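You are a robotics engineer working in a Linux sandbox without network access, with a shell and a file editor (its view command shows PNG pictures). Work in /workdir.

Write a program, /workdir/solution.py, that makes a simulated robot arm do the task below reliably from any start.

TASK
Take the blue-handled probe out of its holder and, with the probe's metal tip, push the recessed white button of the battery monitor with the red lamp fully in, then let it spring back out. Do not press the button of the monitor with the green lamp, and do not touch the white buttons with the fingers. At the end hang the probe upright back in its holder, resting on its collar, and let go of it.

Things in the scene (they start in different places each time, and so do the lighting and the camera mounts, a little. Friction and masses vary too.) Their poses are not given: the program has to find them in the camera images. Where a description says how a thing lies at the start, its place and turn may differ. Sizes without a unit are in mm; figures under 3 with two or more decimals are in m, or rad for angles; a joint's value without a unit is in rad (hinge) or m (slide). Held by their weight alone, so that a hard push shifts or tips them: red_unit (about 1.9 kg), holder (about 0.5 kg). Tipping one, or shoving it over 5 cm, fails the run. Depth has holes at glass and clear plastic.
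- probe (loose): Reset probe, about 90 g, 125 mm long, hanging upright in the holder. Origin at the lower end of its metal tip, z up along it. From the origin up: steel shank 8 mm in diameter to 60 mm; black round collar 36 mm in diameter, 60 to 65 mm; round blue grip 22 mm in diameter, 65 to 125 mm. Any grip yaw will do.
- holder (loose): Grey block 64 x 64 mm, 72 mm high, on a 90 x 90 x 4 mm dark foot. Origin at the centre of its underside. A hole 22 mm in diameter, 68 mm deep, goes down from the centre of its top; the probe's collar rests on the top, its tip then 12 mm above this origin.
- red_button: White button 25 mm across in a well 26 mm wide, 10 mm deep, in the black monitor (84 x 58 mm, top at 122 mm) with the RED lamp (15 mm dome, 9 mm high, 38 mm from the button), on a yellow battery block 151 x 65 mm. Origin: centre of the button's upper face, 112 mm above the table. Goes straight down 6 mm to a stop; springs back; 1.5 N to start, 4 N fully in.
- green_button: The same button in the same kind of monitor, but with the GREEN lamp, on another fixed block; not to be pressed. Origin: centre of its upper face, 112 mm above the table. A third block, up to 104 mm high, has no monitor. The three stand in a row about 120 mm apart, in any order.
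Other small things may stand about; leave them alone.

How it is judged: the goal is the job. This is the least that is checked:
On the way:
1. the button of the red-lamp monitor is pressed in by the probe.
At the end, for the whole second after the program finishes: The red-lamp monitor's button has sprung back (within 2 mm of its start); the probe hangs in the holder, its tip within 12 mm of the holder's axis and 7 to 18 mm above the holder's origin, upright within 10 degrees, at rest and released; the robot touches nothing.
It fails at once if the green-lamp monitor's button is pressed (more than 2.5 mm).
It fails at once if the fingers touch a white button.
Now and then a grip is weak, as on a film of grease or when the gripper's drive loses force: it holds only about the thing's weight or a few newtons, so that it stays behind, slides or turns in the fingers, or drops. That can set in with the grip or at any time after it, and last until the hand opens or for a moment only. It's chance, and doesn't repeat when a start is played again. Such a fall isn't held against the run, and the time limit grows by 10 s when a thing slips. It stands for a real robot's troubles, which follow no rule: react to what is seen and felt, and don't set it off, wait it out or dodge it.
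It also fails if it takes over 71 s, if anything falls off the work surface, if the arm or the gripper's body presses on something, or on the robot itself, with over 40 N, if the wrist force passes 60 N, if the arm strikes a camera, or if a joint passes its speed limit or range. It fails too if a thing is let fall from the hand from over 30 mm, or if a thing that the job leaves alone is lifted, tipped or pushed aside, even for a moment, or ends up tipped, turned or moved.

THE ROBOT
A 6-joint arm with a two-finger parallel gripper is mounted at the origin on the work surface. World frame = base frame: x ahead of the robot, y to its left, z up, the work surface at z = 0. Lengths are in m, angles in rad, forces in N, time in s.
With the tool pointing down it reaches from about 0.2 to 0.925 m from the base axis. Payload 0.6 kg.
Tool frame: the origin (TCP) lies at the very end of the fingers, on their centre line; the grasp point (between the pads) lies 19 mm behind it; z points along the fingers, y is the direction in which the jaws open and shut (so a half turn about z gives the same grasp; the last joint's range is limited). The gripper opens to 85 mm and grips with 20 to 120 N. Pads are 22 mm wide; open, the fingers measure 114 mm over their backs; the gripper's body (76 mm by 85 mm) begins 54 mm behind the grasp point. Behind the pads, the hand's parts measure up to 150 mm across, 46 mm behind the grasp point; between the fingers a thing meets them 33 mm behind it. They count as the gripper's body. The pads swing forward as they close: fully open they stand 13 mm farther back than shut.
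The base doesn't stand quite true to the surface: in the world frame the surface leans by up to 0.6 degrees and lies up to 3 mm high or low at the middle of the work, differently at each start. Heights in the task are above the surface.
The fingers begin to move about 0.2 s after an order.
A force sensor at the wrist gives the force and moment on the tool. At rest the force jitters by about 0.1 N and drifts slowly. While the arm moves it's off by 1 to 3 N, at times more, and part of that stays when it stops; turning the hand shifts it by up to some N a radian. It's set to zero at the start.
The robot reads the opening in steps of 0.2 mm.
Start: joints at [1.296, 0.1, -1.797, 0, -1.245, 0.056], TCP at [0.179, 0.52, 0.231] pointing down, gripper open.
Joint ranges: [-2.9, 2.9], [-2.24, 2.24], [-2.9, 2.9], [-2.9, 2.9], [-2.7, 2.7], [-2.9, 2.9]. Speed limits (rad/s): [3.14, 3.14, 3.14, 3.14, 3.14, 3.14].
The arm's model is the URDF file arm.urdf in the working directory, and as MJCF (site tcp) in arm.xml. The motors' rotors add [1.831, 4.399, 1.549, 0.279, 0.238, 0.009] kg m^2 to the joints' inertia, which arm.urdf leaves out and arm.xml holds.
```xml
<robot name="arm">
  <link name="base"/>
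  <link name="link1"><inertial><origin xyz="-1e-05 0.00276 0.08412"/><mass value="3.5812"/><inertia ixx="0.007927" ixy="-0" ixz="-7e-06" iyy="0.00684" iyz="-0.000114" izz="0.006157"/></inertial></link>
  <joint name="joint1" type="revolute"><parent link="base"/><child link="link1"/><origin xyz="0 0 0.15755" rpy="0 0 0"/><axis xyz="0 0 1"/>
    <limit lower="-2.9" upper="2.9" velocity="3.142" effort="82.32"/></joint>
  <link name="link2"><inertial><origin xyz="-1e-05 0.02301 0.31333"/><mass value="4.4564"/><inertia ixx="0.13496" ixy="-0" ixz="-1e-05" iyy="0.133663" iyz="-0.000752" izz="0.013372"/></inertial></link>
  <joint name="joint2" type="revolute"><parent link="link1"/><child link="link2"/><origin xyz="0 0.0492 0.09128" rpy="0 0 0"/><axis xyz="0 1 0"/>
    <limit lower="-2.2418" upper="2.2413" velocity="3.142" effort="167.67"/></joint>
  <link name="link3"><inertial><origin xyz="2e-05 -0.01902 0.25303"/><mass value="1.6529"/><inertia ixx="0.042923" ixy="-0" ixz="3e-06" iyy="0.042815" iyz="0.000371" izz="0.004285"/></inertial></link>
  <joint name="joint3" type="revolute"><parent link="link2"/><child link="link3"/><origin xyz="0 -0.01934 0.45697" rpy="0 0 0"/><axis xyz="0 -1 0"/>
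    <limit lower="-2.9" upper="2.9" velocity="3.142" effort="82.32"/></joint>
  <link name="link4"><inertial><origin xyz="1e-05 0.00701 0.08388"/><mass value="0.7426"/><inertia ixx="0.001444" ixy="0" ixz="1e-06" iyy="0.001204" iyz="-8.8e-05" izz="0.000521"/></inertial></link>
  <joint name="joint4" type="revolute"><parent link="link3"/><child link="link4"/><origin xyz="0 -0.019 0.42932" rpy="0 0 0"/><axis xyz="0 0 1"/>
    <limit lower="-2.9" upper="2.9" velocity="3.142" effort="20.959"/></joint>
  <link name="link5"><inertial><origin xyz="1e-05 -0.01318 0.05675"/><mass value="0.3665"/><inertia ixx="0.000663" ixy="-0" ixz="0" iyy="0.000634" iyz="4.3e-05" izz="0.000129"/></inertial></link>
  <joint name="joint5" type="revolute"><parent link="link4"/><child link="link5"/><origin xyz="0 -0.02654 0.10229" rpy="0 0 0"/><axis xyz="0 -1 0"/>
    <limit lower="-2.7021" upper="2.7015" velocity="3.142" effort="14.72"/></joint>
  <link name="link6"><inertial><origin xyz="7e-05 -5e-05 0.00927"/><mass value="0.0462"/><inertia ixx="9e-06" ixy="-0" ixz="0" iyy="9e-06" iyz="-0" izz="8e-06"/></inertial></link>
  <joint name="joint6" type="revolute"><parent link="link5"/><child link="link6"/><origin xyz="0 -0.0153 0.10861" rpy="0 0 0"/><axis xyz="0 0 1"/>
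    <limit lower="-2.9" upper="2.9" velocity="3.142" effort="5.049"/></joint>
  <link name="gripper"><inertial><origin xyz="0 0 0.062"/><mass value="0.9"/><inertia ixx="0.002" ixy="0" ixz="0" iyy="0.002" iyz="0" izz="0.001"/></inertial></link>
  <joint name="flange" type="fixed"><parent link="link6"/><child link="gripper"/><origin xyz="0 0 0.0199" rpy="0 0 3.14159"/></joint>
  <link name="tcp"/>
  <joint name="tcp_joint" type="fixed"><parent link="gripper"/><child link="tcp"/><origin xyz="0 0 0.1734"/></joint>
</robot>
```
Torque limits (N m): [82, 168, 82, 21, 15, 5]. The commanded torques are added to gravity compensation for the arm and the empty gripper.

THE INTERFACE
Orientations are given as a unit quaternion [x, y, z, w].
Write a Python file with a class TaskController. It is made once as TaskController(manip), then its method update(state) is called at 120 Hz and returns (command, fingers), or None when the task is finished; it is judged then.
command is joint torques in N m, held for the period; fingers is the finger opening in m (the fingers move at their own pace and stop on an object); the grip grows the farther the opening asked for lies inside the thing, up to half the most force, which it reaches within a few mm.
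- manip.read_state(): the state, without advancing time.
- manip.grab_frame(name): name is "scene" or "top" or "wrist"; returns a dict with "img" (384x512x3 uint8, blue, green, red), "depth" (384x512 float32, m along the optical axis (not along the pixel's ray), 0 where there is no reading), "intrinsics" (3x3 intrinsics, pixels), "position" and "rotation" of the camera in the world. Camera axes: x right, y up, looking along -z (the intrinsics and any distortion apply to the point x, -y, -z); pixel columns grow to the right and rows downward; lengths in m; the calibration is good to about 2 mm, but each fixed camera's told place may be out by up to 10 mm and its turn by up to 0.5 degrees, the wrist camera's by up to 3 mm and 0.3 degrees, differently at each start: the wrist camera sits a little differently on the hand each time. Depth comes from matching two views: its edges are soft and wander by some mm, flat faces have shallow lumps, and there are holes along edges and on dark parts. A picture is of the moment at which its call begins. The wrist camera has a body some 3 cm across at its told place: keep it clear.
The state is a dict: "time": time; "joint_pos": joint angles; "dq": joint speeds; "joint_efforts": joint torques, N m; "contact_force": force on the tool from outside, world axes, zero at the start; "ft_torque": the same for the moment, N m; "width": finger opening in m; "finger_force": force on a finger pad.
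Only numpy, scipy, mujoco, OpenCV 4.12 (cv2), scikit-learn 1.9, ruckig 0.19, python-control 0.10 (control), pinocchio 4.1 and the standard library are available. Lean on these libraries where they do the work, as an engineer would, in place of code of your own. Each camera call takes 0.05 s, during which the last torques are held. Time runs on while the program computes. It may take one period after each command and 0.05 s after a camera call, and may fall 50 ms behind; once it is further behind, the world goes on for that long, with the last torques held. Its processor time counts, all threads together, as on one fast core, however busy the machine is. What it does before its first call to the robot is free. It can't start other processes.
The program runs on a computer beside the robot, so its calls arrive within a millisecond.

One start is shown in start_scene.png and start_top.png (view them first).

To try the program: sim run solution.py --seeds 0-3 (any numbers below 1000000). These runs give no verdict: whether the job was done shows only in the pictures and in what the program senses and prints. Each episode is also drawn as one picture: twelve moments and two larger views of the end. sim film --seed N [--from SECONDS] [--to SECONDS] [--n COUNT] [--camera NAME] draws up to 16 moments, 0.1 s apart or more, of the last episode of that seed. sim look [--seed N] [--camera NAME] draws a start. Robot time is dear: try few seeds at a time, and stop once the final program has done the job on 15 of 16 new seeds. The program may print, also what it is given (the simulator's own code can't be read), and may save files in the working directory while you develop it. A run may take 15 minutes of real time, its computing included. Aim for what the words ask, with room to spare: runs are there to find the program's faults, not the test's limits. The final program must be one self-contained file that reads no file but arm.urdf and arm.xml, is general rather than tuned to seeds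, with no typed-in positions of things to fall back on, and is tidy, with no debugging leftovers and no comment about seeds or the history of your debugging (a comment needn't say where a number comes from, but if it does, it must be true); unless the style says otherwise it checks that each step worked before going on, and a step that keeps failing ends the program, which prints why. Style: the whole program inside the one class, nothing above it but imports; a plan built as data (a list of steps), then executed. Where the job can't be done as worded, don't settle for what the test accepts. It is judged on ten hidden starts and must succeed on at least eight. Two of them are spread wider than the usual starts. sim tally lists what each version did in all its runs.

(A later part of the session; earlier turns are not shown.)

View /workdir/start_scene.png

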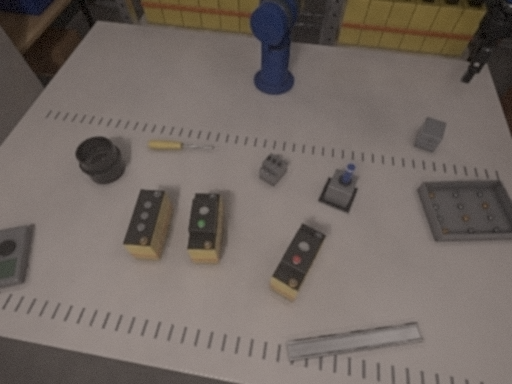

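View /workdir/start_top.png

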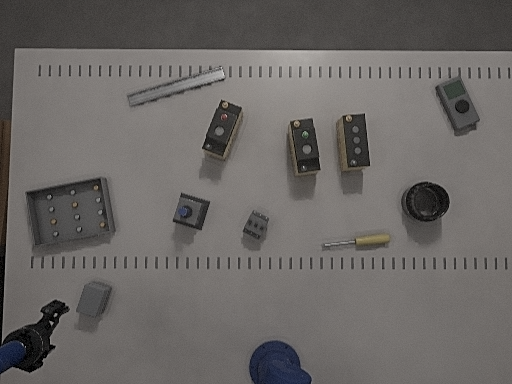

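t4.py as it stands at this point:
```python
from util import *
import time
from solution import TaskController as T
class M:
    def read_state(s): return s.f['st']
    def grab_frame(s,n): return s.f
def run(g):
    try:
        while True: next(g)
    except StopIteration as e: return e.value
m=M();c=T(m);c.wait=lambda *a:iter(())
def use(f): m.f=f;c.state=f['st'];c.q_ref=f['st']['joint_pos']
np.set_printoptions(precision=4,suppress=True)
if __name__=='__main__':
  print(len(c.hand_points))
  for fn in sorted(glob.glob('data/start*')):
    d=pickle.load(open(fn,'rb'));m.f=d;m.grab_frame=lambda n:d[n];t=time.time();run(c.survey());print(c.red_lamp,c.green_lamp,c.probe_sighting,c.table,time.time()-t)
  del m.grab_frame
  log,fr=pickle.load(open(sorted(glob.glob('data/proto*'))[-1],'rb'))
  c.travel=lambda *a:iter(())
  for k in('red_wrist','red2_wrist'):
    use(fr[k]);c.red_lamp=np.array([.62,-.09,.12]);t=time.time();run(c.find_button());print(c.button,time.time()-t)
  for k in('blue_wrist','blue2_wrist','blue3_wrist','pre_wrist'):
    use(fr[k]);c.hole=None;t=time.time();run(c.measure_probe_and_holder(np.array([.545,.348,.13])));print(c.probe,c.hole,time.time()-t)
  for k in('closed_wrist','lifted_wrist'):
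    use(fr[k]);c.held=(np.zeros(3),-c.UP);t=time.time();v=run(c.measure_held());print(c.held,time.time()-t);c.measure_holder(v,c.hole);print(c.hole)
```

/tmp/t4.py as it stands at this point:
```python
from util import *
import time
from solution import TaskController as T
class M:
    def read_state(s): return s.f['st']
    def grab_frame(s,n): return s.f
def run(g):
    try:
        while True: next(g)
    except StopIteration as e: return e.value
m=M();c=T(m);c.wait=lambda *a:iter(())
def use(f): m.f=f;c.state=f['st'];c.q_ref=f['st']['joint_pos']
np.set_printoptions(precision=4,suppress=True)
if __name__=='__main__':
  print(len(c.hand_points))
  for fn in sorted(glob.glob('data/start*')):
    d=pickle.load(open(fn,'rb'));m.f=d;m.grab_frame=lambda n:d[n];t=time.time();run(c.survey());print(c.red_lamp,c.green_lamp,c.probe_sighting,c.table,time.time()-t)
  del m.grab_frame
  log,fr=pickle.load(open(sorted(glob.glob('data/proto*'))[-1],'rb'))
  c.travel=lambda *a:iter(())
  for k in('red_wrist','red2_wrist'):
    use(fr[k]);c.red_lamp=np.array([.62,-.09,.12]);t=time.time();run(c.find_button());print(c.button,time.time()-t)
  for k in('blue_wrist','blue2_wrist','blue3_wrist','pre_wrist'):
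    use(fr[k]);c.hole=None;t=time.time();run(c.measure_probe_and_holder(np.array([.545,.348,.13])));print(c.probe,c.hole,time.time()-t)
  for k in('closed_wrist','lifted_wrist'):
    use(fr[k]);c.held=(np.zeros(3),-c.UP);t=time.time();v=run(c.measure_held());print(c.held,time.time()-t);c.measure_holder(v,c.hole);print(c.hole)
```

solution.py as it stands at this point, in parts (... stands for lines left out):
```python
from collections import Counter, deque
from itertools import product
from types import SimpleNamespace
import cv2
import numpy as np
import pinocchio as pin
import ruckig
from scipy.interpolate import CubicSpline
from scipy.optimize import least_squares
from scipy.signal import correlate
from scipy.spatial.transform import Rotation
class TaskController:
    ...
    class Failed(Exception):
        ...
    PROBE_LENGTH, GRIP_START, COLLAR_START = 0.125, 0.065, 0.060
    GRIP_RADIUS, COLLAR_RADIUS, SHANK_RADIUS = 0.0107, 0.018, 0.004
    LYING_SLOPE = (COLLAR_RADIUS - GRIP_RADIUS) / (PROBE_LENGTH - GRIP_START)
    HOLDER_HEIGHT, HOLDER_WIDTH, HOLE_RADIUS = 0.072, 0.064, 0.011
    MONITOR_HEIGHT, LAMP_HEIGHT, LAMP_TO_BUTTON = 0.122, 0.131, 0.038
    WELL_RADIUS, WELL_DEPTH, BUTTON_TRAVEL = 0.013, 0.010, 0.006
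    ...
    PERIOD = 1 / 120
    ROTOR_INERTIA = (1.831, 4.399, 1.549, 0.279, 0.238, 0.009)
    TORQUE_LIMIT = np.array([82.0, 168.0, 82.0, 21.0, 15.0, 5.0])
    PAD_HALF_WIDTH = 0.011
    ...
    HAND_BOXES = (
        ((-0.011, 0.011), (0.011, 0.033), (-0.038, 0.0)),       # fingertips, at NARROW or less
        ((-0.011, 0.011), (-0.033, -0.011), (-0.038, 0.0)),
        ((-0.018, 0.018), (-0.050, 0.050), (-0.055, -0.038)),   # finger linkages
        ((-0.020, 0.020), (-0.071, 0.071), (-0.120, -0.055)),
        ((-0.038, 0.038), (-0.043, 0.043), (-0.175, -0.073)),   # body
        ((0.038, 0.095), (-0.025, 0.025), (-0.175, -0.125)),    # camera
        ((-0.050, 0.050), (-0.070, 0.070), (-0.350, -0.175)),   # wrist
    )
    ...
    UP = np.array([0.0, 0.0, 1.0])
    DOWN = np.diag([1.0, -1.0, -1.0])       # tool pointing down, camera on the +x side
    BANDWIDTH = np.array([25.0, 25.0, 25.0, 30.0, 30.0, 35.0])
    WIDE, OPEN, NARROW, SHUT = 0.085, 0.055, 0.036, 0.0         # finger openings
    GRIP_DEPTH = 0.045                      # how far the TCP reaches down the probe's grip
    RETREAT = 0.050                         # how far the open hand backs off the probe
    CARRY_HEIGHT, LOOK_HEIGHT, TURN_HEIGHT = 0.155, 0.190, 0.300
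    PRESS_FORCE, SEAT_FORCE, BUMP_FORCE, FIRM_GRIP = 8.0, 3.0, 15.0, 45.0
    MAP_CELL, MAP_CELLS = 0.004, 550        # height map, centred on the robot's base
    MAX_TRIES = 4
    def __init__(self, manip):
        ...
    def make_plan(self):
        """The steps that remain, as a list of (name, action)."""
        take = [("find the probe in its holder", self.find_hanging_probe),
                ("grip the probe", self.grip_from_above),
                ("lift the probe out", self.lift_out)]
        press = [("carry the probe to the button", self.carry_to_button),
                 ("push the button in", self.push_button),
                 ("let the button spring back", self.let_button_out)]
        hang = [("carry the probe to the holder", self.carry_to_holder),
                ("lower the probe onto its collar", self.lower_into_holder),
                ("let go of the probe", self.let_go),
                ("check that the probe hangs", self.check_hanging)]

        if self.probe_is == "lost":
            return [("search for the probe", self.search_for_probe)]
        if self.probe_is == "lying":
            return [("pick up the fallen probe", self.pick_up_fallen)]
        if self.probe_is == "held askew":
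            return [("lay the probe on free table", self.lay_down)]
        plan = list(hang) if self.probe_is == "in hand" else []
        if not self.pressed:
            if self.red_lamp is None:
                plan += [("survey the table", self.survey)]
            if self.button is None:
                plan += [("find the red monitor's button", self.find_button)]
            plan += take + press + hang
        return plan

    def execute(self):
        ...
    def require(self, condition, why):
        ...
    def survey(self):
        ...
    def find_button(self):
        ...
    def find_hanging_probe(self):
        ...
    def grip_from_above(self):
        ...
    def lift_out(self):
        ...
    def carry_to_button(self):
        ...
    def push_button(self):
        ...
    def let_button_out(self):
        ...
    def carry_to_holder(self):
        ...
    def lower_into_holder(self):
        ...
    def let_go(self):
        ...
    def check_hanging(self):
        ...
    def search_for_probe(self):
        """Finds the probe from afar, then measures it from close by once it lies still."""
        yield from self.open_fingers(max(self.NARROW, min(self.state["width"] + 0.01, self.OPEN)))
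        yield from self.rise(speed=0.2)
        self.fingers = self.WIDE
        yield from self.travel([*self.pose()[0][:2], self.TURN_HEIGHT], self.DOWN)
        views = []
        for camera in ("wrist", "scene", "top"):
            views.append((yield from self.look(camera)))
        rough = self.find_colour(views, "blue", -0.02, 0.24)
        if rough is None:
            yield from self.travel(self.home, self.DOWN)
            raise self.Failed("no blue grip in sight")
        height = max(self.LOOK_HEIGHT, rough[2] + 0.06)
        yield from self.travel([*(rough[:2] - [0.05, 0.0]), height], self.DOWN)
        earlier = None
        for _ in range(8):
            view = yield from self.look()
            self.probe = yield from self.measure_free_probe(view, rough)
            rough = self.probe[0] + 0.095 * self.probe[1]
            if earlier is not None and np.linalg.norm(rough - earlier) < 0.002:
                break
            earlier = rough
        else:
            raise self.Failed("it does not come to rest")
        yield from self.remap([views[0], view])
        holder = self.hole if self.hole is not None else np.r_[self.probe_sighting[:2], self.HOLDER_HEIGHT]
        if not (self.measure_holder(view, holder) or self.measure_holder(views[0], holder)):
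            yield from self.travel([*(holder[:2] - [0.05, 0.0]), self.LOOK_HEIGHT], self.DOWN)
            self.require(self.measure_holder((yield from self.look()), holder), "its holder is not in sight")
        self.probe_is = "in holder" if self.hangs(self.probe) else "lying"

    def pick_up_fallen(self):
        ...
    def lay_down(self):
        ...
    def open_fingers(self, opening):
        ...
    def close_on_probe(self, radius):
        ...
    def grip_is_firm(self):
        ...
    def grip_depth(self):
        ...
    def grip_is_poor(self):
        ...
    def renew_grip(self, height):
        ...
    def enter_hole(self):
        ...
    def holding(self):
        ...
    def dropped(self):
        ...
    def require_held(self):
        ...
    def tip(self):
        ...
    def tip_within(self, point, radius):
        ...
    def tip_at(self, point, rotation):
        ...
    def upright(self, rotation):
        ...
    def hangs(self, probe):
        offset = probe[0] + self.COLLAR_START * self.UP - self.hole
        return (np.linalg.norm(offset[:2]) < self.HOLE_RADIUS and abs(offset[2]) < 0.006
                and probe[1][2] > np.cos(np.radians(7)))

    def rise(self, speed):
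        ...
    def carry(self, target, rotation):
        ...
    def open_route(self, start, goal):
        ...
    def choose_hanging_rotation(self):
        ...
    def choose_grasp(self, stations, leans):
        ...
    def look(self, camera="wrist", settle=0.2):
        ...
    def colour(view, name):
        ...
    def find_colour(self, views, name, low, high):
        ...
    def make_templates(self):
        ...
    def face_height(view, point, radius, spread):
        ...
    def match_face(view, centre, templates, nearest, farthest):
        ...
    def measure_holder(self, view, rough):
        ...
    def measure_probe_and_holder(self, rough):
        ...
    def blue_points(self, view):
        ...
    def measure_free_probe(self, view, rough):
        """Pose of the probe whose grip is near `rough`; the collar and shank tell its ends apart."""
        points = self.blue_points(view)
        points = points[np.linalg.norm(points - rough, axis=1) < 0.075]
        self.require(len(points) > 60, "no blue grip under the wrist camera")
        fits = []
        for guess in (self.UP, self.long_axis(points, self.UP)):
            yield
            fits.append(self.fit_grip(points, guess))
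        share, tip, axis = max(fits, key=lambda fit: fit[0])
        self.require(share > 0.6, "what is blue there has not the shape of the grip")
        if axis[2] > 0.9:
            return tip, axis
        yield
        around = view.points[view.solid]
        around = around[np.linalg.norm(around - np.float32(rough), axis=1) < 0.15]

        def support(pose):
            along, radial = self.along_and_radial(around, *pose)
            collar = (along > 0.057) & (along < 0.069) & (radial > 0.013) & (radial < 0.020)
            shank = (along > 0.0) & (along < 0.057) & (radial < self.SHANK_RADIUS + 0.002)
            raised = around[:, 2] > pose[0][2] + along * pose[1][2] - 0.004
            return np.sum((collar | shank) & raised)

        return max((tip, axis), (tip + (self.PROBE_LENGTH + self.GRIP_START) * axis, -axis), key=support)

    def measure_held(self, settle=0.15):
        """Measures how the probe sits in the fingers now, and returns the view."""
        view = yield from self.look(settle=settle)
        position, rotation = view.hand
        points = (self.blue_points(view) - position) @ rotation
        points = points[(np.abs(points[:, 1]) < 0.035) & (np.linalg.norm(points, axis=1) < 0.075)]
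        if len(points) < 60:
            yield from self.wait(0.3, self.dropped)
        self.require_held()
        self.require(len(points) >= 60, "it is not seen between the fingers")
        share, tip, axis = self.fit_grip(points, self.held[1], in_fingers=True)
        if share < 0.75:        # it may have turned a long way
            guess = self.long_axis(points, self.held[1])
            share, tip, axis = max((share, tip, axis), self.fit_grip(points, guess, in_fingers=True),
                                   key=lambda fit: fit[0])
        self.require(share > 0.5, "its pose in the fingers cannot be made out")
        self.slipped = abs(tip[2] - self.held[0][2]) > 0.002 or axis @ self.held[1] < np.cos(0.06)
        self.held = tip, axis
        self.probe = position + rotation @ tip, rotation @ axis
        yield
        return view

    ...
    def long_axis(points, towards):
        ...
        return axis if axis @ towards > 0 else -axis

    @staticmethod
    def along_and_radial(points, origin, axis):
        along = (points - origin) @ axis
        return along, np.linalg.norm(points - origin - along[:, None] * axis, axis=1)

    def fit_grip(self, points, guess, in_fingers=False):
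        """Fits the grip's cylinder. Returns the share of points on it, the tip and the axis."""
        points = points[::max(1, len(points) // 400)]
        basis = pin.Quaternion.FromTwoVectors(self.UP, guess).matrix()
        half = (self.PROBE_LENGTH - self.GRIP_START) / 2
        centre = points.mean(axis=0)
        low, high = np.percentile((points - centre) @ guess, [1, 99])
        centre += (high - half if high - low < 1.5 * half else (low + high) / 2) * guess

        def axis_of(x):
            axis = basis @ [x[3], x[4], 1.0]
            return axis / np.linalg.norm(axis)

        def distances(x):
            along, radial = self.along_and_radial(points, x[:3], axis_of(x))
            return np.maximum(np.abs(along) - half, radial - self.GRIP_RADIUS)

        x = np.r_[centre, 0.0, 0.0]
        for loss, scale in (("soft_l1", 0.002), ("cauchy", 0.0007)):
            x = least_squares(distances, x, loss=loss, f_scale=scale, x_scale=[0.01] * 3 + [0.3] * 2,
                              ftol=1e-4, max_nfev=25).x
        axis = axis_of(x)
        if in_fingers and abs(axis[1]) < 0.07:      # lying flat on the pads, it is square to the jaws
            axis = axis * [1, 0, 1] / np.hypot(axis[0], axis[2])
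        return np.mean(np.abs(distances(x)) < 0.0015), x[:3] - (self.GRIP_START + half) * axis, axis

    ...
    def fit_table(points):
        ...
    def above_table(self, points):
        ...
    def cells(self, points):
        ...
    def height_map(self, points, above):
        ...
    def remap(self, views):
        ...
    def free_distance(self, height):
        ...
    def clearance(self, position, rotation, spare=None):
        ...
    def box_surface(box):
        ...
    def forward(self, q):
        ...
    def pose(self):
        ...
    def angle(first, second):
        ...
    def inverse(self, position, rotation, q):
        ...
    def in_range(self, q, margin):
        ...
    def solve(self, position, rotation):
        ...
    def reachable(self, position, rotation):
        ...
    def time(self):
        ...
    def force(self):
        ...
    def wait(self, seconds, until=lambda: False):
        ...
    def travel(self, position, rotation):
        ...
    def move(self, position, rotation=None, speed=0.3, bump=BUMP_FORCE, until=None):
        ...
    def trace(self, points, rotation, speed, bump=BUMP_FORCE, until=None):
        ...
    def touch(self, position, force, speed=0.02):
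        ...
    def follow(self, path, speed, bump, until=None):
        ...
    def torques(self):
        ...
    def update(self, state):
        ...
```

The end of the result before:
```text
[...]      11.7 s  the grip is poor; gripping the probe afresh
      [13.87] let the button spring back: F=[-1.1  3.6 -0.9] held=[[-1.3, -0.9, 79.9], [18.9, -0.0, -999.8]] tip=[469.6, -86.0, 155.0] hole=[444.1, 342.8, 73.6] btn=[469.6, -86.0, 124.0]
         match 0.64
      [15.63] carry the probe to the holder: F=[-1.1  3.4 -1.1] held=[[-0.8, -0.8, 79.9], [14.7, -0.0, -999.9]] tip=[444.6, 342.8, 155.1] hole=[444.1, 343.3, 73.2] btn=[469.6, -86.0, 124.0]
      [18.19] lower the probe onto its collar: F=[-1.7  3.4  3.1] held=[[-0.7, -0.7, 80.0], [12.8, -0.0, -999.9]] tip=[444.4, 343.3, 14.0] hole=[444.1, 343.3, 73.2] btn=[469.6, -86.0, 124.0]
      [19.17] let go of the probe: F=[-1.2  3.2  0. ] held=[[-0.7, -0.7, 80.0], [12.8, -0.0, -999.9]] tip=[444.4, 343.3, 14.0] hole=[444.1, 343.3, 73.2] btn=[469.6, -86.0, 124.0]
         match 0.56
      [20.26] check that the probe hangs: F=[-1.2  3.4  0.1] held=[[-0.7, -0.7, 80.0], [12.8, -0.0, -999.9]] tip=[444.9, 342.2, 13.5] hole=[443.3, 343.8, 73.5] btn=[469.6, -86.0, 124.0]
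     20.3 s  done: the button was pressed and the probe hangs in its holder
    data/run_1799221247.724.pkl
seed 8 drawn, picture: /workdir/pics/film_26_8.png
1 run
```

```bash
cd /workdir; python - <<'E'
s=open('solution.py').read()
def rep(a,b):
    global s
    assert s.count(a)==1,(s.count(a),a)
    s=s.replace(a,b)
rep("def fit_grip(self, points, guess, in_fingers=False)","def fit_grip(self, points, eye, guess, in_fingers=False)")
rep('''        """Fits the grip's cylinder. Returns the share of points on it, the tip and the axis."""''','''        """Fits the grip's cylinder to points seen from `eye`: (share of points on it, tip, axis)."""''')
rep('''        low, high = np.percentile(''','''        sight = (centre - eye) / np.linalg.norm(centre - eye)
        centre += self.GRIP_RADIUS * (sight - (sight @ guess) * guess)      # the axis is behind what is seen
        low, high = np.percentile(''')
rep("self.fit_grip(points, guess))","self.fit_grip(points, view.origin, guess))")
rep("        share, tip, axis = self.fit_grip(points, self.held[1], in_fingers=True)","        eye = (view.origin - position) @ rotation\n        share, tip, axis = self.fit_grip(points, eye, self.held[1], in_fingers=True)")
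rep("self.fit_grip(points, guess, in_fingers=True)","self.fit_grip(points, eye, guess, in_fingers=True)")
open('solution.py','w').write(s)
E
cat > t11.py <<'E'
from t4 import *
np.set_printoptions(precision=1,suppress=True)
fit=c.fit_grip;sh=[]
def ff(*a,**k):
    r=fit(*a,**k);sh.append(round(float(r[0]),2));return r
c.fit_grip=ff
for fn in sorted(glob.glob('data/run*')):
    log,fr=pickle.load(open(fn,'rb'));side=False;out=[];mins=1
    for k,f in enumerate(fr):
        if f['name']!='wrist':continue
        use(f);w=f['step'].split()[0];sh.clear()
        try:
            if w=='pick': side=True
            if w=='grip': side=False
            if w in('grip','lift','carry','push','lower','pick','let'):
                c.held=(np.zeros(3),np.array([-1.,0,0]) if side else -c.UP);run(c.measure_held())
                if side: print('  held',c.held[0]*1e3,c.held[1]*100,sh)
                else: out.append(np.r_[c.held[0]*1e3]);mins=min(mins,max(sh))
            elif w=='search' and fr[k-1]['step']==f['step'] and fr[k-1]['name']!='scene' and (k+1==len(fr) or fr[k+1]['name']!='scene'):
                v=run(c.look());r=c.find_colour([v],'blue',-.02,.24);p=run(c.measure_free_probe(v,r));print('  free',(p[0]+.095*p[1])*1e3,p[1]*100,sh)
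            elif w=='check' or 'find the probe' in f['step']:
                v=run(c.look());r=c.find_colour([v],'blue',-.02,.24);p=run(c.measure_free_probe(v,r));print('  hang tilt',round(np.degrees(np.arccos(p[1][2])),1),sh,end='')
        except c.Failed as e: print('  ',f['step'],e)
    print('\n',fn[-10:],np.median(out,0),np.std(out,0),mins)
E
python t11.py
```

```text
  hang tilt 1.5 [0.99, 0.99]  hang tilt 0.5 [0.98, 0.98]
 39.198.pkl [ 0.3  0.9 80. ] [0.1 0.1 0. ] 1
  hang tilt 1.8 [0.98, 0.98]  hang tilt 1.1 [0.98, 0.98]
 43.405.pkl [-0.9 -2.2 79.3] [0.4 0.1 0.1] 0.98
  hang tilt 1.5 [0.98, 0.98]  free [582.3 -58.2  14.7] [-99.1   8.8 -10.2] [0.96, 0.96]
  free [582.1 -58.   14.5] [-98.9   7.7 -12.3] [0.96, 0.97]
  free [577.3 -57.8  14. ] [-99.1   8.5 -10.2] [0.96, 0.96]
  free [577.8 -57.4  14.2] [-98.9   9.7 -11.6] [0.97, 0.97]
  free [581.2 -58.1  14.4] [-99.3   6.4 -10.2] [0.95, 0.95]
  free [582.3 -58.2  14.7] [-98.9  10.3 -10.2] [0.97, 0.97]
  free [580.2 -58.   14.5] [-99.1   8.2 -11. ] [0.97, 0.97]
  free [582.1 -58.4  14.6] [-98.8  10.5 -10.9] [0.96, 0.96]
  free [582.1 -58.3  14.5] [-99.1   7.9 -10.7] [0.95, 0.95]
  free [582.3 -58.4  14.7] [-99.1   8.  -10.8] [0.95, 0.96]
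  free [581.8 -58.4  14.5] [-99.    8.9 -10.9] [0.95, 0.95]
  free [582.5 -58.6  14.6] [-98.7  11.7 -11.3] [0.96, 0.96]

 16.901.pkl [ 0.   0.3 80.1] [0.  0.1 0. ] 1
  hang tilt 1.9 [0.98, 0.98]  free [527.7  14.6  18.8] [ 87.9 -46.3 -11.8] [0.92, 0.92]
  free [527.4  14.6  18.7] [ 88.9 -44.3 -11.5] [0.9, 0.9]
  free [527.3  14.7  18.8] [ 89.7 -42.7 -11.4] [0.94, 0.94]
  free [527.7  14.6  18.7] [ 89.2 -43.5 -12.5] [0.93, 0.93]
  free [527.4  14.7  18.8] [ 88.4 -44.9 -12.5] [0.92, 0.93]
  free [527.4  14.3  18.7] [ 88.7 -44.4 -12.7] [0.92, 0.92]
  free [527.4  14.5  18.8] [ 88.2 -45.3 -13.1] [0.93, 0.94]
  free [527.6  14.6  18.6] [ 88.5 -45.1 -11.9] [0.93, 0.93]
  free [530.2  12.9  18.4] [ 88.4 -44.8 -13.5] [0.94, 0.93]

 80.566.pkl [-0.5 -0.1 80.6] [0. 0. 0.] 1
  hang tilt 1.0 [0.97, 0.97]  hang tilt 0.6 [0.99, 0.99]
 08.583.pkl [ 1.6 -0.  80.3] [0.5 0.1 0.1] 0.99
  hang tilt 1.9 [0.98, 0.98]  free [533.5  13.5  18.7] [ 89.6 -42.6 -12.4] [0.93, 0.93]
  free [533.   14.1  18.8] [ 88.7 -44.6 -12.1] [0.91, 0.91]
  free [483.2 237.   18.7] [ 89.5 -42.9 -12.6] [0.9, 0.9]
  free [483.5 237.3  18.5] [ 87.5 -46.9 -12.1] [0.91, 0.91]
  held [94.2 -0.  21.4] [-96.5   0.  -26.2] [0.97]
  held [95.4 -0.  22.2] [-96.3   0.  -26.8] [0.97]
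  held [92.1 -0.1 20.8] [-96.5   0.  -26.3] [0.98]
  hang tilt 1.2 [0.97, 0.97]  hang tilt 1.0 [0.98, 0.98]  hang tilt 1.3 [0.98, 0.98]
 80.079.pkl [-0.2 -0.  80.6] [0.2 0.1 0.1] 1
  hang tilt 1.4 [0.98, 0.98]  hang tilt 98.0 [0.95, 0.95]  free [462.   90.   14.7] [ -8.3 -98.7 -13.7] [0.32, 0.93]
  free [462.4  92.2  15. ] [ -9.9 -98.6 -13.1] [0.33, 0.94]
  free [461.9  89.4  14.7] [ -9.3 -98.6 -13.8] [0.94, 0.94]
  free [461.9  89.5  14.7] [ -7.9 -98.7 -14.3] [0.31, 0.93]
  held [99.1  0.8 -2.5] [-100.    0.   -2.] [0.98]
  held [100.7   0.7  -2.6] [-100.     0.    -1.9] [0.96]
  held [99.   0.9 -2.5] [-100.     0.    -2.1] [0.97]
  held [100.6   0.7  -2.7] [-100.     0.    -1.8] [0.95]
  held [99.2  0.7 -2.5] [-100.    0.   -2.] [0.97]

 75.381.pkl [-0.3  1.  80.2] [ 0.9 28.5 11.7] 1
  hang tilt 0.3 [0.97, 0.97]  hang tilt 0.7 [0.98, 0.98]
 08.460.pkl [ 1.2 -0.4 80.3] [0.2 0.  0.1] 0.99
  hang tilt 1.1 [0.98, 0.98]  hang tilt 1.7 [0.97, 0.97]
 08.615.pkl [-1.  -1.8 79.8] [0.3 0.1 0. ] 0.98
  hang tilt 0.5 [0.97, 0.97]  hang tilt 2.6 [0.97, 0.97]
 09.646.pkl [ 1.1  0.9 79.5] [0.3 0.1 0.1] 0.99
  hang tilt 0.3 [0.98, 0.98]  hang tilt 0.5 [0.98, 0.98]
 09.918.pkl [-0.   1.4 80.4] [0.2 0.1 0. ] 0.99
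  hang tilt 1.1 [0.98, 0.98]  hang tilt 2.1 [0.98, 0.98]
 34.990.pkl [ 0.3  0.7 80.1] [0.5 0.1 0. ] 0.99
  hang tilt 1.9 [0.98, 0.98]  hang tilt 1.2 [0.98, 0.98]
 35.379.pkl [ 1.  -2.9 80. ] [0.4 0.1 0. ] 0.99
  hang tilt 1.4 [0.98, 0.98]  hang tilt 1.0 [0.99, 0.99]
 85.594.pkl [-0.2  0.8 70.2] [0.3 0.1 4.7] 0.99
  hang tilt 0.7 [0.98, 0.98]  free [539.4 398.  112.7] [ -1.5  -1.9 100. ] [0.97, 0.79]
  free [539.7 398.1 112.7] [  0.    1.3 100. ] [0.97, 0.84]
  hang tilt 0.7 [0.98, 0.98]  hang tilt 0.5 [0.97, 0.97]
 19.587.pkl [-0.2  0.6 79.5] [0.5 0.1 0. ] 0.99
  hang tilt 1.7 [0.98, 0.98]  free [429.7  89.6  18.8] [-76.4  63.2 -13.1] [0.33, 0.93]
  free [428.9  90.3  18.6] [-76.3  63.4 -12.6] [0.42, 0.92]
  free [430.7  89.7  18.7] [-75.1  64.9 -12.2] [0.33, 0.93]
  free [429.8  90.9  18.6] [-75.4  64.5 -12.7] [0.91, 0.91]
  free [429.9  90.   18.6] [-74.9  65.2 -12.1] [0.92, 0.92]
  free [430.6  89.3  18.9] [-75.   65.  -12.2] [0.91, 0.91]
  free [428.9  91.2  18.5] [-74.6  65.4 -12.6] [0.33, 0.95]
  free [430.3  90.1  18.7] [-72.8  67.5 -12.3] [0.32, 0.91]

 29.234.pkl [-0.2 -0.9 74.1] [0.3 0.1 7.5] 0.99
  hang tilt 0.7 [0.98, 0.98]  hang tilt 1.0 [0.98, 0.98]
 64.631.pkl [-1.6 -0.8 79.8] [ 0.8  0.1 19.2] 0.98
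  hang tilt 1.7 [0.98, 0.98]  free [411.  229.8 112.1] [ -0.5  -0.4 100. ] [0.98, 0.78]
  free [410.5 230.3 112.2] [  0.3   1.3 100. ] [0.97, 0.81]
  hang tilt 1.6 [0.98, 0.98]  free [463.9 335.7  20.4] [-95.9 -25.8 -11.8] [0.34, 0.94]
  free [464.2 335.7  20.6] [-96.2 -24.9 -10.9] [0.32, 0.94]
  held [99.4 -0.9 -5.9] [-100.     0.     1.1] [0.95]
  held [100.   -0.9  -5.7] [-100.    -0.     0.7] [0.87]
  held [99.2 -1.  -6.4] [-100.     0.     1.4] [0.87]
  held [99.5 -1.  -6. ] [-100.    -0.     1.1] [0.88]
  held [99.5 -1.1 -5.7] [-100.    -0.     0.8] [0.88]

 14.305.pkl [-0.1 -0.9 80. ] [0.3 0.  0.1] 1
  hang tilt 0.7 [0.98, 0.98]  hang tilt 0.6 [0.98, 0.98]
 47.724.pkl [-1.3 -0.8 79.9] [ 0.5  0.1 11.6] 0.99
```

```bash
cd /workdir; python - <<'E'
s=open('solution.py').read()
def rep(a,b):
    global s
    assert s.count(a)==1,(s.count(a),a)
    s=s.replace(a,b)
rep("offset = probe[0] + self.COLLAR_START * self.UP - self.hole","offset = probe[0] + self.COLLAR_START * probe[1] - self.hole")
rep("np.linalg.norm(rough - earlier) < 0.002","np.linalg.norm(rough - earlier) < 0.003")
open('solution.py','w').write(s)
E
. inj.sh; inj "carry the probe to the holder" 0.7 7 | cut -c1-190 | grep -v match; sed -n 1,480p solution.py
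```

```text
seed 7: ran (34.57 s, 0.1 s of it while the program computed)
  peaks (forces smoothed over 0.04 s; joint_speed as a share of its limit): {'wrist_N': 8.2, 'joint_speed': 0.61}
  printed:
      [ 0.13] survey the table: F=[ 0.  0. -0.] held=None tip=None hole=None btn=None
      [ 3.26] find the red monitor's button: F=[-0.2 -1.6 -0.1] held=None tip=None hole=None btn=[684.1, -38.3, 126.3]
      [ 4.78] find the probe in its holder: F=[-0.1 -1.3  0. ] held=None tip=[414.9, 229.5, 17.3] hole=[411.4, 227.2, 77.3] btn=[684.1, -38.3, 126.3]
      [ 6.63] grip the probe: F=[-0.1 -1.4  4.1] held=[[-0.4, -0.9, 80.0], [1.4, 0.0, -1000.0]] tip=[412.5, 229.9, 17.3] hole=[411.4, 227.2, 77.3] btn=[684.1, -38.3, 126.3]
      [ 7.81] lift the probe out: F=[-0.2 -1.5 -1. ] held=[[-0.4, -0.7, 80.0], [0.1, 0.0, -1000.0]] tip=[412.3, 229.6, 155.0] hole=[411.4, 227.2, 77.3] btn=[684.1, -38.3, 126.3]
      [ 9.57] carry the probe to the button: F=[-0.3 -1.4 -1. ] held=[[0.2, -0.8, 79.9], [-6.1, 0.0, -1000.0]] tip=[684.6, -38.3, 155.1] hole=[411.4, 227.2, 77.3] btn=[684.1, -38.3, 126.3]
     11.0 s  pushed: tip -0.2 mm from the button's stop, hard contact
      [10.99] push the button in: F=[-1.4 -0.7  8.1] held=[[-0.9, -0.9, 80.0], [6.6, 0.0, -1000.0]] tip=[683.3, -38.3, 110.1] hole=[411.4, 227.2, 77.3] btn=[684.1, -38.3, 126.3]
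      [11.73] let the button spring back: F=[-0.1 -1.8 -1. ] held=[[-0.3, -0.9, 80.0], [-0.0, -0.0, -1000.0]] tip=[683.5, -38.3, 154.1] hole=[411.4, 227.2, 77.3] btn=[684.1, -38.3, 126.3]
     13.1 s  could not carry the probe to the holder: the probe has slipped out of the fingers
      [16.34] search for the probe: F=[-0.3 -1.6 -0.1] held=[[-0.3, -0.9, 80.0], [-0.0, -0.0, -1000.0]] tip=[580.5, 296.9, 33.0] hole=[412.4, 227.2, 77.4] btn=[684.1, -38.3, 126.3]
      [22.62] pick up the fallen probe: F=[-1.4 -1.8 -0.6] held=[[91.3, -0.9, 21.5], [-962.2, 0.0, -272.3]] tip=[579.8, 298.7, 169.5] hole=[412.4, 227.2, 77.4] btn=[684.1, -38.3, 126.3]
      [25.91] carry the probe to the holder: F=[-2.6 -1.4 -2.8] held=[[91.3, -0.9, 21.4], [-962.3, 0.0, -272.1]] tip=[412.5, 227.0, 155.0] hole=[412.4, 227.2, 77.4] btn=[684.1, -38.3, 126.3]
      [28.62] lower the probe onto its collar: F=[-2.8 -1.4 -1.1] held=[[91.2, -1.0, 20.9], [-963.6, 0.0, -267.4]] tip=[412.5, 227.1, 16.7] hole=[412.4, 227.2, 77.4] btn=[684.1, -38.3, 126.3
      [29.60] let go of the probe: F=[-2.8 -1.3 -1.5] held=[[91.2, -1.0, 20.9], [-963.6, 0.0, -267.4]] tip=[412.5, 227.1, 16.7] hole=[412.4, 227.2, 77.4] btn=[684.1, -38.3, 126.3]
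      [33.17] check that the probe hangs: F=[-0.2 -1.6 -0.2] held=[[91.2, -1.0, 20.9], [-963.6, 0.0, -267.4]] tip=[414.6, 230.4, 17.4] hole=[410.1, 227.4, 77.3] btn=[684.1, -38.3, 126.3]
     33.2 s  done: the button was pressed and the probe hangs in its holder
    data/run_1799221332.761.pkl
seed 7 drawn, picture: /workdir/pics/film_27_7.png
1 run
from collections import Counter, deque
from itertools import product
from types import SimpleNamespace

import cv2
import numpy as np
import pinocchio as pin
import ruckig
from scipy.interpolate import CubicSpline
from scipy.optimize import least_squares
from scipy.signal import correlate
from scipy.spatial.transform import Rotation


class TaskController:
    """Presses the red-lamp monitor's button with the probe, then hangs the probe up again.

    make_plan() lists the steps that remain and execute() runs them. A step is a generator that
    yields once per control period and raises Failed if its check does not hold; the plan is then
    made anew from where the probe is. A probe pose is a pair (tip, axis from tip to grip).
    Units are m, rad, N and s.
    """

    class Failed(Exception):
        """A step did not have the effect it should have had."""

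    # The things.
    PROBE_LENGTH, GRIP_START, COLLAR_START = 0.125, 0.065, 0.060
    GRIP_RADIUS, COLLAR_RADIUS, SHANK_RADIUS = 0.0107, 0.018, 0.004
    LYING_SLOPE = (COLLAR_RADIUS - GRIP_RADIUS) / (PROBE_LENGTH - GRIP_START)
    HOLDER_HEIGHT, HOLDER_WIDTH, HOLE_RADIUS = 0.072, 0.064, 0.011
    MONITOR_HEIGHT, LAMP_HEIGHT, LAMP_TO_BUTTON = 0.122, 0.131, 0.038
    WELL_RADIUS, WELL_DEPTH, BUTTON_TRAVEL = 0.013, 0.010, 0.006

    # The robot.
    PERIOD = 1 / 120
    ROTOR_INERTIA = (1.831, 4.399, 1.549, 0.279, 0.238, 0.009)
    TORQUE_LIMIT = np.array([82.0, 168.0, 82.0, 21.0, 15.0, 5.0])
    PAD_HALF_WIDTH = 0.011
    # Boxes round the hand in the tool frame, as (x range, y range, z range).
    HAND_BOXES = (
        ((-0.011, 0.011), (0.011, 0.033), (-0.038, 0.0)),       # fingertips, at NARROW or less
        ((-0.011, 0.011), (-0.033, -0.011), (-0.038, 0.0)),
        ((-0.018, 0.018), (-0.050, 0.050), (-0.055, -0.038)),   # finger linkages
        ((-0.020, 0.020), (-0.071, 0.071), (-0.120, -0.055)),
        ((-0.038, 0.038), (-0.043, 0.043), (-0.175, -0.073)),   # body
        ((0.038, 0.095), (-0.025, 0.025), (-0.175, -0.125)),    # camera
        ((-0.050, 0.050), (-0.070, 0.070), (-0.350, -0.175)),   # wrist
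    )

    # Choices.
    UP = np.array([0.0, 0.0, 1.0])
    DOWN = np.diag([1.0, -1.0, -1.0])       # tool pointing down, camera on the +x side
    BANDWIDTH = np.array([25.0, 25.0, 25.0, 30.0, 30.0, 35.0])
    WIDE, OPEN, NARROW, SHUT = 0.085, 0.055, 0.036, 0.0         # finger openings
    GRIP_DEPTH = 0.045                      # how far the TCP reaches down the probe's grip
    RETREAT = 0.050                         # how far the open hand backs off the probe
    CARRY_HEIGHT, LOOK_HEIGHT, TURN_HEIGHT = 0.155, 0.190, 0.300
    PRESS_FORCE, SEAT_FORCE, BUMP_FORCE, FIRM_GRIP = 8.0, 3.0, 15.0, 45.0
    MAP_CELL, MAP_CELLS = 0.004, 550        # height map, centred on the robot's base
    MAX_TRIES = 4

    def __init__(self, manip):
        self.manip = manip
        self.model = pin.buildModelFromUrdf("arm.urdf")
        self.model.armature[:] = self.ROTOR_INERTIA
        self.model.gravity.setZero()        # the robot compensates gravity by itself
        self.data = self.model.createData()
        self.tcp = self.model.getFrameId("tcp")
        self.hand_points = np.vstack([self.box_surface(box) for box in self.HAND_BOXES])
        self.well_template, self.holder_templates = self.make_templates()

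        self.state = None
        self.forces = deque(maxlen=4)
        self.q_ref, self.dq_ref, self.ddq_ref = None, np.zeros(6), np.zeros(6)
        self.integral = np.zeros(6)
        self.in_contact = False
        self.fingers = self.WIDE

        self.red_lamp = self.green_lamp = self.probe_sighting = None
        self.table = self.obstacles = None
        self.button = self.hole = None      # centres of the well's and the hole's mouths
        self.probe = self.held = None       # probe pose in the world, and in the tool frame
        self.probe_is = "in holder"         # or "in hand", "held askew", "lost", "lying"
        self.grip_width = 0.0
        self.slipped = self.pressed = False
        self.program = self.execute()

    # ---------------------------------------------------------------- plan

    def make_plan(self):
        """The steps that remain, as a list of (name, action)."""
        take = [("find the probe in its holder", self.find_hanging_probe),
                ("grip the probe", self.grip_from_above),
                ("lift the probe out", self.lift_out)]
        press = [("carry the probe to the button", self.carry_to_button),
                 ("push the button in", self.push_button),
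                 ("let the button spring back", self.let_button_out)]
        hang = [("carry the probe to the holder", self.carry_to_holder),
                ("lower the probe onto its collar", self.lower_into_holder),
                ("let go of the probe", self.let_go),
                ("check that the probe hangs", self.check_hanging)]

        if self.probe_is == "lost":
            return [("search for the probe", self.search_for_probe)]
        if self.probe_is == "lying":
            return [("pick up the fallen probe", self.pick_up_fallen)]
        if self.probe_is == "held askew":
            return [("lay the probe on free table", self.lay_down)]
        plan = list(hang) if self.probe_is == "in hand" else []
        if not self.pressed:
            if self.red_lamp is None:
                plan += [("survey the table", self.survey)]
            if self.button is None:
                plan += [("find the red monitor's button", self.find_button)]
            plan += take + press + hang
        return plan

    def execute(self):
        failures = Counter()
        while plan := self.make_plan():
            for name, action in plan:
                try:
                    yield from action()
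                except self.Failed as why:
                    failures[name] += 1
                    print(f"{self.time:5.1f} s  could not {name}: {why}")
                    if failures[name] >= self.MAX_TRIES:
                        print(f"Giving up: '{name}' failed {failures[name]} times.")
                        return
                    break
        print(f"{self.time:5.1f} s  done: the button was pressed and the probe hangs in its holder")

    def require(self, condition, why):
        if not condition:
            raise self.Failed(why)

    # --------------------------------------------------------------- steps

    def survey(self):
        """Rough places of the lamps and the probe, and a height map, from the fixed cameras."""
        if np.linalg.norm(self.pose()[0] - self.home) > 0.01:
            yield from self.travel(self.home, self.DOWN)
        views = []
        for camera in ("scene", "top"):
            views.append((yield from self.look(camera, settle=0.0)))
        red_lamp = self.find_colour(views, "red", 0.100, 0.155)
        self.green_lamp = self.find_colour(views, "green", 0.100, 0.155)
        self.probe_sighting = self.find_colour(views, "blue", 0.100, 0.165)
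        self.require(red_lamp is not None, "no red lamp in sight")
        self.require(self.probe_sighting is not None, "no blue grip in sight")
        yield
        points = views[-1].points[views[-1].solid]
        self.table = self.fit_table(points)
        yield
        self.obstacles = self.height_map(points, above=0.014)
        self.red_lamp = red_lamp

    def find_button(self):
        """The well is the round recess at the known distance from the red lamp."""
        rough, self.red_lamp = self.red_lamp, None      # survey again unless it is confirmed
        yield from self.travel([*(rough[:2] - [0.065, 0.0]), self.LOOK_HEIGHT], self.DOWN)
        view = yield from self.look()
        near = np.linalg.norm(view.points - rough, axis=2) < 0.05
        red = view.solid & near & (self.colour(view, "red") > 0.07)
        self.require(red.sum() > 40, "no red lamp under the wrist camera")
        lamp = np.median(view.points[red], axis=0)
        top = self.face_height(view, lamp - 0.006 * self.UP, radius=0.03, spread=0.007)
        self.require(top is not None and abs(top - self.MONITOR_HEIGHT) < 0.015,
                     "the red lamp is not on a monitor")
        score, button = self.match_face(view, [*lamp[:2], top], [self.well_template],
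                                        self.LAMP_TO_BUTTON - 0.006, self.LAMP_TO_BUTTON + 0.006)
        self.require(score > 0.5, f"no well beside the red lamp (match {score:.2f})")
        self.red_lamp, self.button = lamp, button

    def find_hanging_probe(self):
        self.fingers = self.OPEN
        rough = self.probe_sighting if self.hole is None else self.hole
        yield from self.travel([*(rough[:2] - [0.025, 0.0]), self.LOOK_HEIGHT], self.DOWN)
        self.probe_is = "lost"
        yield from self.measure_probe_and_holder(rough)
        self.require(self.hangs(self.probe), "it does not hang in the holder")
        self.probe_is = "in holder"

    def grip_from_above(self):
        tip, axis = self.probe
        grasp = tip + (self.PROBE_LENGTH - self.GRIP_DEPTH) * axis
        yield from self.move(grasp + (self.GRIP_DEPTH + 0.015) * self.UP)
        yield from self.move(grasp, speed=0.12)
        yield from self.close_on_probe(self.GRIP_RADIUS)
        self.probe_is = "in hand"
        yield from self.measure_held(settle=0.1)

    def lift_out(self):
        """If the grip proves poor already here, the probe is put back and gripped again."""
        yield from self.rise(speed=0.2)
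        yield from self.measure_held()
        self.require(not self.grip_is_poor(), "the grip is weak, or the probe has slid in it")

    def carry_to_button(self):
        yield from self.carry(self.button, self.DOWN)
        yield from self.measure_held()
        self.require(self.grip_depth() > 0.005 and -self.held[1][2] > np.cos(0.3),
                     "it has slid or turned too far in the fingers to push with")

    def push_button(self):
        """Pushes to the stop. If the probe slides in the fingers, grips it afresh and pushes farther."""
        face = self.button - self.WELL_DEPTH * self.UP
        stop = face - self.BUTTON_TRAVEL * self.UP
        rotation = self.upright(self.DOWN)
        if not self.tip_within(self.button, 0.005):
            yield from self.move(self.tip_at(self.button + 0.005 * self.UP, rotation), rotation, 0.15)
        yield from self.move(self.tip_at(face + 0.004 * self.UP, rotation), rotation, 0.12)
        for overrun in (0.004, 0.016):
            goal = self.pose()[0] + (stop[2] - overrun - self.tip()[2]) * self.UP
            felt = yield from self.touch(goal, self.PRESS_FORCE)
            yield from self.measure_held()
            short = self.tip()[2] - stop[2]
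            self.pressed = felt and abs(short) < 0.003 and self.tip_within(stop, self.WELL_RADIUS)
            print(f"{self.time:5.1f} s  pushed: tip {1000 * short:+.1f} mm from the button's stop, "
                  f"{'hard contact' if felt else 'no hard contact'}")
            if self.grip_is_poor():
                yield from self.renew_grip(max(face[2], self.tip()[2]))
            if felt:
                break
        if not self.pressed:
            self.button = None
            raise self.Failed("the tip did not reach the button's stop")

    def let_button_out(self):
        """Draws the probe out of the well; if it slides, stands it on the button for a new grip."""
        rest = self.button - self.WELL_DEPTH * self.UP
        for renewals_left in (2, 1, 0):
            yield from self.rise(speed=0.15)
            view = yield from self.measure_held()
            if not (renewals_left and self.grip_is_poor() and self.tip_within(rest, 0.007)):
                break
            yield from self.renew_grip(rest[2])
        face = self.face_height(view, rest, radius=0.009, spread=0.009)
        self.pressed = face is None or rest[2] - face < 0.003
        self.require(self.pressed, "the button stays in")

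    def carry_to_holder(self):
        if not self.tip_within(self.hole, self.HOLE_RADIUS):
            yield from self.rise(speed=0.2)
            rotation = yield from self.choose_hanging_rotation()
            yield from self.carry(self.hole, rotation)
        view = yield from self.measure_held()
        self.measure_holder(view, self.hole)

    def lower_into_holder(self):
        if self.tip()[2] > self.hole[2] - 0.005:
            yield from self.enter_hole()
        sink = self.tip()[2] - (self.hole[2] - self.COLLAR_START)
        bottom = self.pose()[0] - sink * self.UP
        if sink > 0.01:
            yield from self.move(bottom + 0.006 * self.UP, speed=0.12)
        yield from self.touch(bottom - 0.007 * self.UP, self.SEAT_FORCE)
        yield from self.measure_held()
        self.require(self.hangs(self.probe), "the collar does not rest on the holder")

    def let_go(self):
        self.probe_is = "lost"      # until it has been seen hanging
        yield from self.open_fingers(self.OPEN)
        position, rotation = self.pose()
        yield from self.move(position - self.RETREAT * rotation[:, 2], speed=0.15)

    def check_hanging(self):
        yield from self.travel([*(self.hole[:2] - [0.025, 0.0]), self.LOOK_HEIGHT], self.DOWN)
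        yield from self.measure_probe_and_holder(self.hole)
        self.require(self.hangs(self.probe), "it does not hang upright on its collar")
        self.probe_is = "in holder"

    def search_for_probe(self):
        """Finds the probe from afar, then measures it from close by once it lies still."""
        yield from self.open_fingers(max(self.NARROW, min(self.state["width"] + 0.01, self.OPEN)))
        yield from self.rise(speed=0.2)
        self.fingers = self.WIDE
        yield from self.travel([*self.pose()[0][:2], self.TURN_HEIGHT], self.DOWN)
        views = []
        for camera in ("wrist", "scene", "top"):
            views.append((yield from self.look(camera)))
        rough = self.find_colour(views, "blue", -0.02, 0.24)
        if rough is None:
            yield from self.travel(self.home, self.DOWN)
            raise self.Failed("no blue grip in sight")
        height = max(self.LOOK_HEIGHT, rough[2] + 0.06)
        yield from self.travel([*(rough[:2] - [0.05, 0.0]), height], self.DOWN)
        earlier = None
        for _ in range(8):
            view = yield from self.look()
            self.probe = yield from self.measure_free_probe(view, rough)
            rough = self.probe[0] + 0.095 * self.probe[1]
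            if earlier is not None and np.linalg.norm(rough - earlier) < 0.003:
                break
            earlier = rough
        else:
            raise self.Failed("it does not come to rest")
        yield from self.remap([views[0], view])
        holder = self.hole if self.hole is not None else np.r_[self.probe_sighting[:2], self.HOLDER_HEIGHT]
        if not (self.measure_holder(view, holder) or self.measure_holder(views[0], holder)):
            yield from self.travel([*(holder[:2] - [0.05, 0.0]), self.LOOK_HEIGHT], self.DOWN)
            self.require(self.measure_holder((yield from self.look()), holder), "its holder is not in sight")
        self.probe_is = "in holder" if self.hangs(self.probe) else "lying"

    def pick_up_fallen(self):
        """Takes it so that it can be hung up or, where there is no room for that, in any way."""
        self.probe_is = "lost"
        for_hanging = yield from self.choose_grasp((0.097, 0.110), (0, 25, 45, 60, 75, 90))
        grasp = for_hanging or (yield from self.choose_grasp((0.090, 0.110, 0.035, 0.012),
                                                             (45, 60, 75, 90, 105, 120, 135)))
        self.require(grasp, "it lies where the fingers cannot get round it")
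        position, rotation, radius = grasp
        self.fingers = self.NARROW
        yield from self.travel([*position[:2], max(self.LOOK_HEIGHT, position[2] + 0.07)], rotation)
        yield from self.move(position + 0.025 * self.UP, speed=0.2)
        if (yield from self.touch(position, 2 * self.SEAT_FORCE, speed=0.03)):
            self.require(self.pose()[0][2] - position[2] < 0.006, "the hand met something")
            yield from self.move(self.pose()[0] + 0.003 * self.UP)
        yield from self.close_on_probe(radius)
        self.probe_is = "in hand" if for_hanging else "held askew"
        yield from self.rise(speed=0.2)
        if for_hanging:
            yield from self.measure_held()

    def lay_down(self):
        """Lays the probe flat on the nearest wide patch of free table."""
        yield from self.rise(speed=0.2)
        start, rotation = self.pose()
        heading = (rotation @ self.held[1])[:2]
        lying = np.r_[heading / np.linalg.norm(heading), -self.LYING_SLOPE]
        rotation = pin.Quaternion.FromTwoVectors(rotation @ self.held[1], lying).matrix() @ rotation
        spots = np.array([[r * np.cos(a), r * np.sin(a), 0.0]
                          for r in np.arange(0.34, 0.72, 0.03) for a in np.arange(-1.0, 1.0, 0.06)])
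        room = np.minimum(self.free_distance(0.0)[self.cells(spots)], 0.14)
        for spot in spots[np.argsort(np.linalg.norm(spots - start, axis=1) - 8 * room)[:40]]:
            spot[2] = self.table @ [*spot[:2], 1.0] + self.COLLAR_RADIUS
            position = spot - rotation @ (self.held[0] + self.GRIP_START * self.held[1])
            if self.clearance(position + 0.02 * self.UP, rotation) > 0.01 \
                    and self.reachable(position, rotation) is not None:
                break
            yield
        else:
            raise self.Failed("no free patch of table is in reach")
        yield from self.travel([*position[:2], max(start[2], self.LOOK_HEIGHT)], rotation)
        yield from self.move(position + 0.018 * self.UP, speed=0.2)
        landed = yield from self.touch(position - 0.012 * self.UP, self.SEAT_FORCE)
        self.require(landed, "the table was not felt")
        self.probe_is = "lost"
        yield from self.open_fingers(self.NARROW)

    # ------------------------------------------------------ handling the probe

    def open_fingers(self, opening):
        self.fingers = opening
        is_open = yield from self.wait(1.5, lambda: self.state["width"] > opening - 0.004)
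        self.require(is_open, "the fingers do not open")

    def close_on_probe(self, radius):
        """Closes on the part of the probe that has this radius."""
        self.probe_is = "lost"      # until the grip is known to be good
        for tries_left in (2, 1, 0):
            self.fingers = self.SHUT
            firm = yield from self.wait(0.7, self.grip_is_firm)
            if firm or not tries_left:
                break
            yield from self.open_fingers(self.NARROW)
        yield from self.wait(0.05)
        self.grip_width = self.state["width"]
        self.require(firm and 0.5 * radius < self.grip_width < 2 * radius + 0.004,
                     f"the fingers stand at {1000 * self.grip_width:.0f} mm "
                     f"with {self.state['finger_force']:.0f} N")
        position, rotation = self.pose()
        self.held = rotation.T @ (self.probe[0] - position), rotation.T @ self.probe[1]

    def grip_is_firm(self):
        return self.state["finger_force"] > self.FIRM_GRIP

    def grip_depth(self):
        """How far the top of a probe held lengthwise lies behind the TCP."""
        return -(self.held[0] + self.PROBE_LENGTH * self.held[1])[2]

    def grip_is_poor(self):
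        return self.slipped or not self.grip_is_firm() or self.grip_depth() < 0.6 * self.GRIP_DEPTH

    def renew_grip(self, height):
        """Stands the probe on its flat tip at that height, and briefly opens and shuts the fingers."""
        print(f"{self.time:5.1f} s  the grip is poor; gripping the probe afresh")
        rotation = self.upright(self.pose()[1])
        yield from self.move(self.tip_at(np.r_[self.tip()[:2], height], rotation), rotation,
                             speed=0.08, bump=2 * self.BUMP_FORCE)
        self.fingers = self.NARROW
        yield from self.wait(0.11)
        shortfall = self.GRIP_DEPTH - self.grip_depth()
        if shortfall > 0.012:
            yield from self.open_fingers(self.NARROW)
            yield from self.move(self.pose()[0] - shortfall * self.UP)
        self.fingers = self.SHUT
        yield from self.wait(0.45)
        yield from self.measure_held(settle=0.0)

    def enter_hole(self):
        """Feels for the hole where it was seen, then to each side of that."""
        rotation = self.upright(self.pose()[1])
        for x, y in ((0, 0), (0.007, 0), (-0.007, 0), (0, 0.007), (0, -0.007)):
            mouth = self.tip_at(self.hole + [x, y, 0.0], rotation)
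            yield from self.move(mouth + 0.006 * self.UP, rotation, speed=0.2)
            if not (yield from self.touch(mouth - 0.008 * self.UP, 2 * self.SEAT_FORCE, speed=0.03)):
                self.hole = self.hole + [x, y, 0.0]
                return
            yield from self.move(mouth + 0.006 * self.UP, bump=2 * self.BUMP_FORCE)
        yield from self.rise(speed=0.2)
        raise self.Failed("the tip does not find the hole")

    def holding(self):
        return self.probe_is in ("in hand", "held askew")

    def dropped(self):
        return self.holding() and self.state["width"] < 0.6 * self.grip_width

    def require_held(self):
        if self.dropped():
            self.probe_is = "lost"
            raise self.Failed("the probe has slipped out of the fingers")

    def tip(self):
        """Where the held probe's tip is now."""
        position, rotation = self.forward(self.state["joint_pos"])
        return position + rotation @ self.held[0]

    def tip_within(self, point, radius):
        return np.linalg.norm((self.tip() - point)[:2]) < radius

    def tip_at(self, point, rotation):
        """The TCP position that puts the held probe's tip at the point."""
        return point - rotation @ self.held[0]

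    def upright(self, rotation):
        """The hand rotation nearest to the given one that holds the probe upright."""
        return pin.Quaternion.FromTwoVectors(rotation @ self.held[1], self.UP).matrix() @ rotation

    def hangs(self, probe):
        offset = probe[0] + self.COLLAR_START * probe[1] - self.hole
        return (np.linalg.norm(offset[:2]) < self.HOLE_RADIUS and abs(offset[2]) < 0.006
                and probe[1][2] > np.cos(np.radians(7)))

    def rise(self, speed):
        """Straight up until the fingers, and the probe if it is held, clear everything."""
        position = self.pose()[0]
        lowest = min(position[2], self.tip()[2]) if self.holding() else position[2]
        if lowest < self.CARRY_HEIGHT - 0.002:
            yield from self.move(position + (self.CARRY_HEIGHT - lowest) * self.UP, speed=speed,
                                 bump=2 * self.BUMP_FORCE)

    def carry(self, target, rotation):
        """Brings the tip above the target."""
        goal = self.tip_at(np.r_[target[:2], self.CARRY_HEIGHT], rotation)
        start, current = self.pose()
        if self.angle(current, rotation) > 0.35:
            yield from self.travel(goal, rotation)
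        elif np.linalg.norm(goal - start) < 0.08:
            yield from self.move(goal, rotation)
        else:
            route = self.open_route(start, goal)
            yield
            yield from self.trace(route, rotation, speed=0.4)

    def open_route(self, start, goal):
        """A curve over free table, where a dropped probe would do no harm and could be picked up."""
        reach = 0.25 * np.linalg.norm(goal - start)
        pulls = np.array([[k * reach * np.cos(a), k * reach * np.sin(a), 0.0]
                          for k in (1.3, 2.2) for a in np.radians(np.arange(0, 360, 30))])
        s = np.linspace(0, 1, 40)[:, None]
        curves = (start + (3 - 2 * s) * s ** 2 * (goal - start)
                  + 3 * s * (1 - s) ** 2 * pulls[:, None, None] + 3 * s ** 2 * (1 - s) * pulls[None, :, None])
        curves = curves.reshape(-1, len(s), 3)
        points = curves[:, 1:].reshape(-1, 3)
        rate = 1 + 100.0 * (np.abs(np.hypot(points[:, 0], points[:, 1]) - 0.55) > 0.27)
        for height, weight in ((0.0, 2.0), (0.085, 5.0)):
            rate += weight * np.exp(-(self.free_distance(height)[self.cells(points)] / 0.07) ** 2)
```

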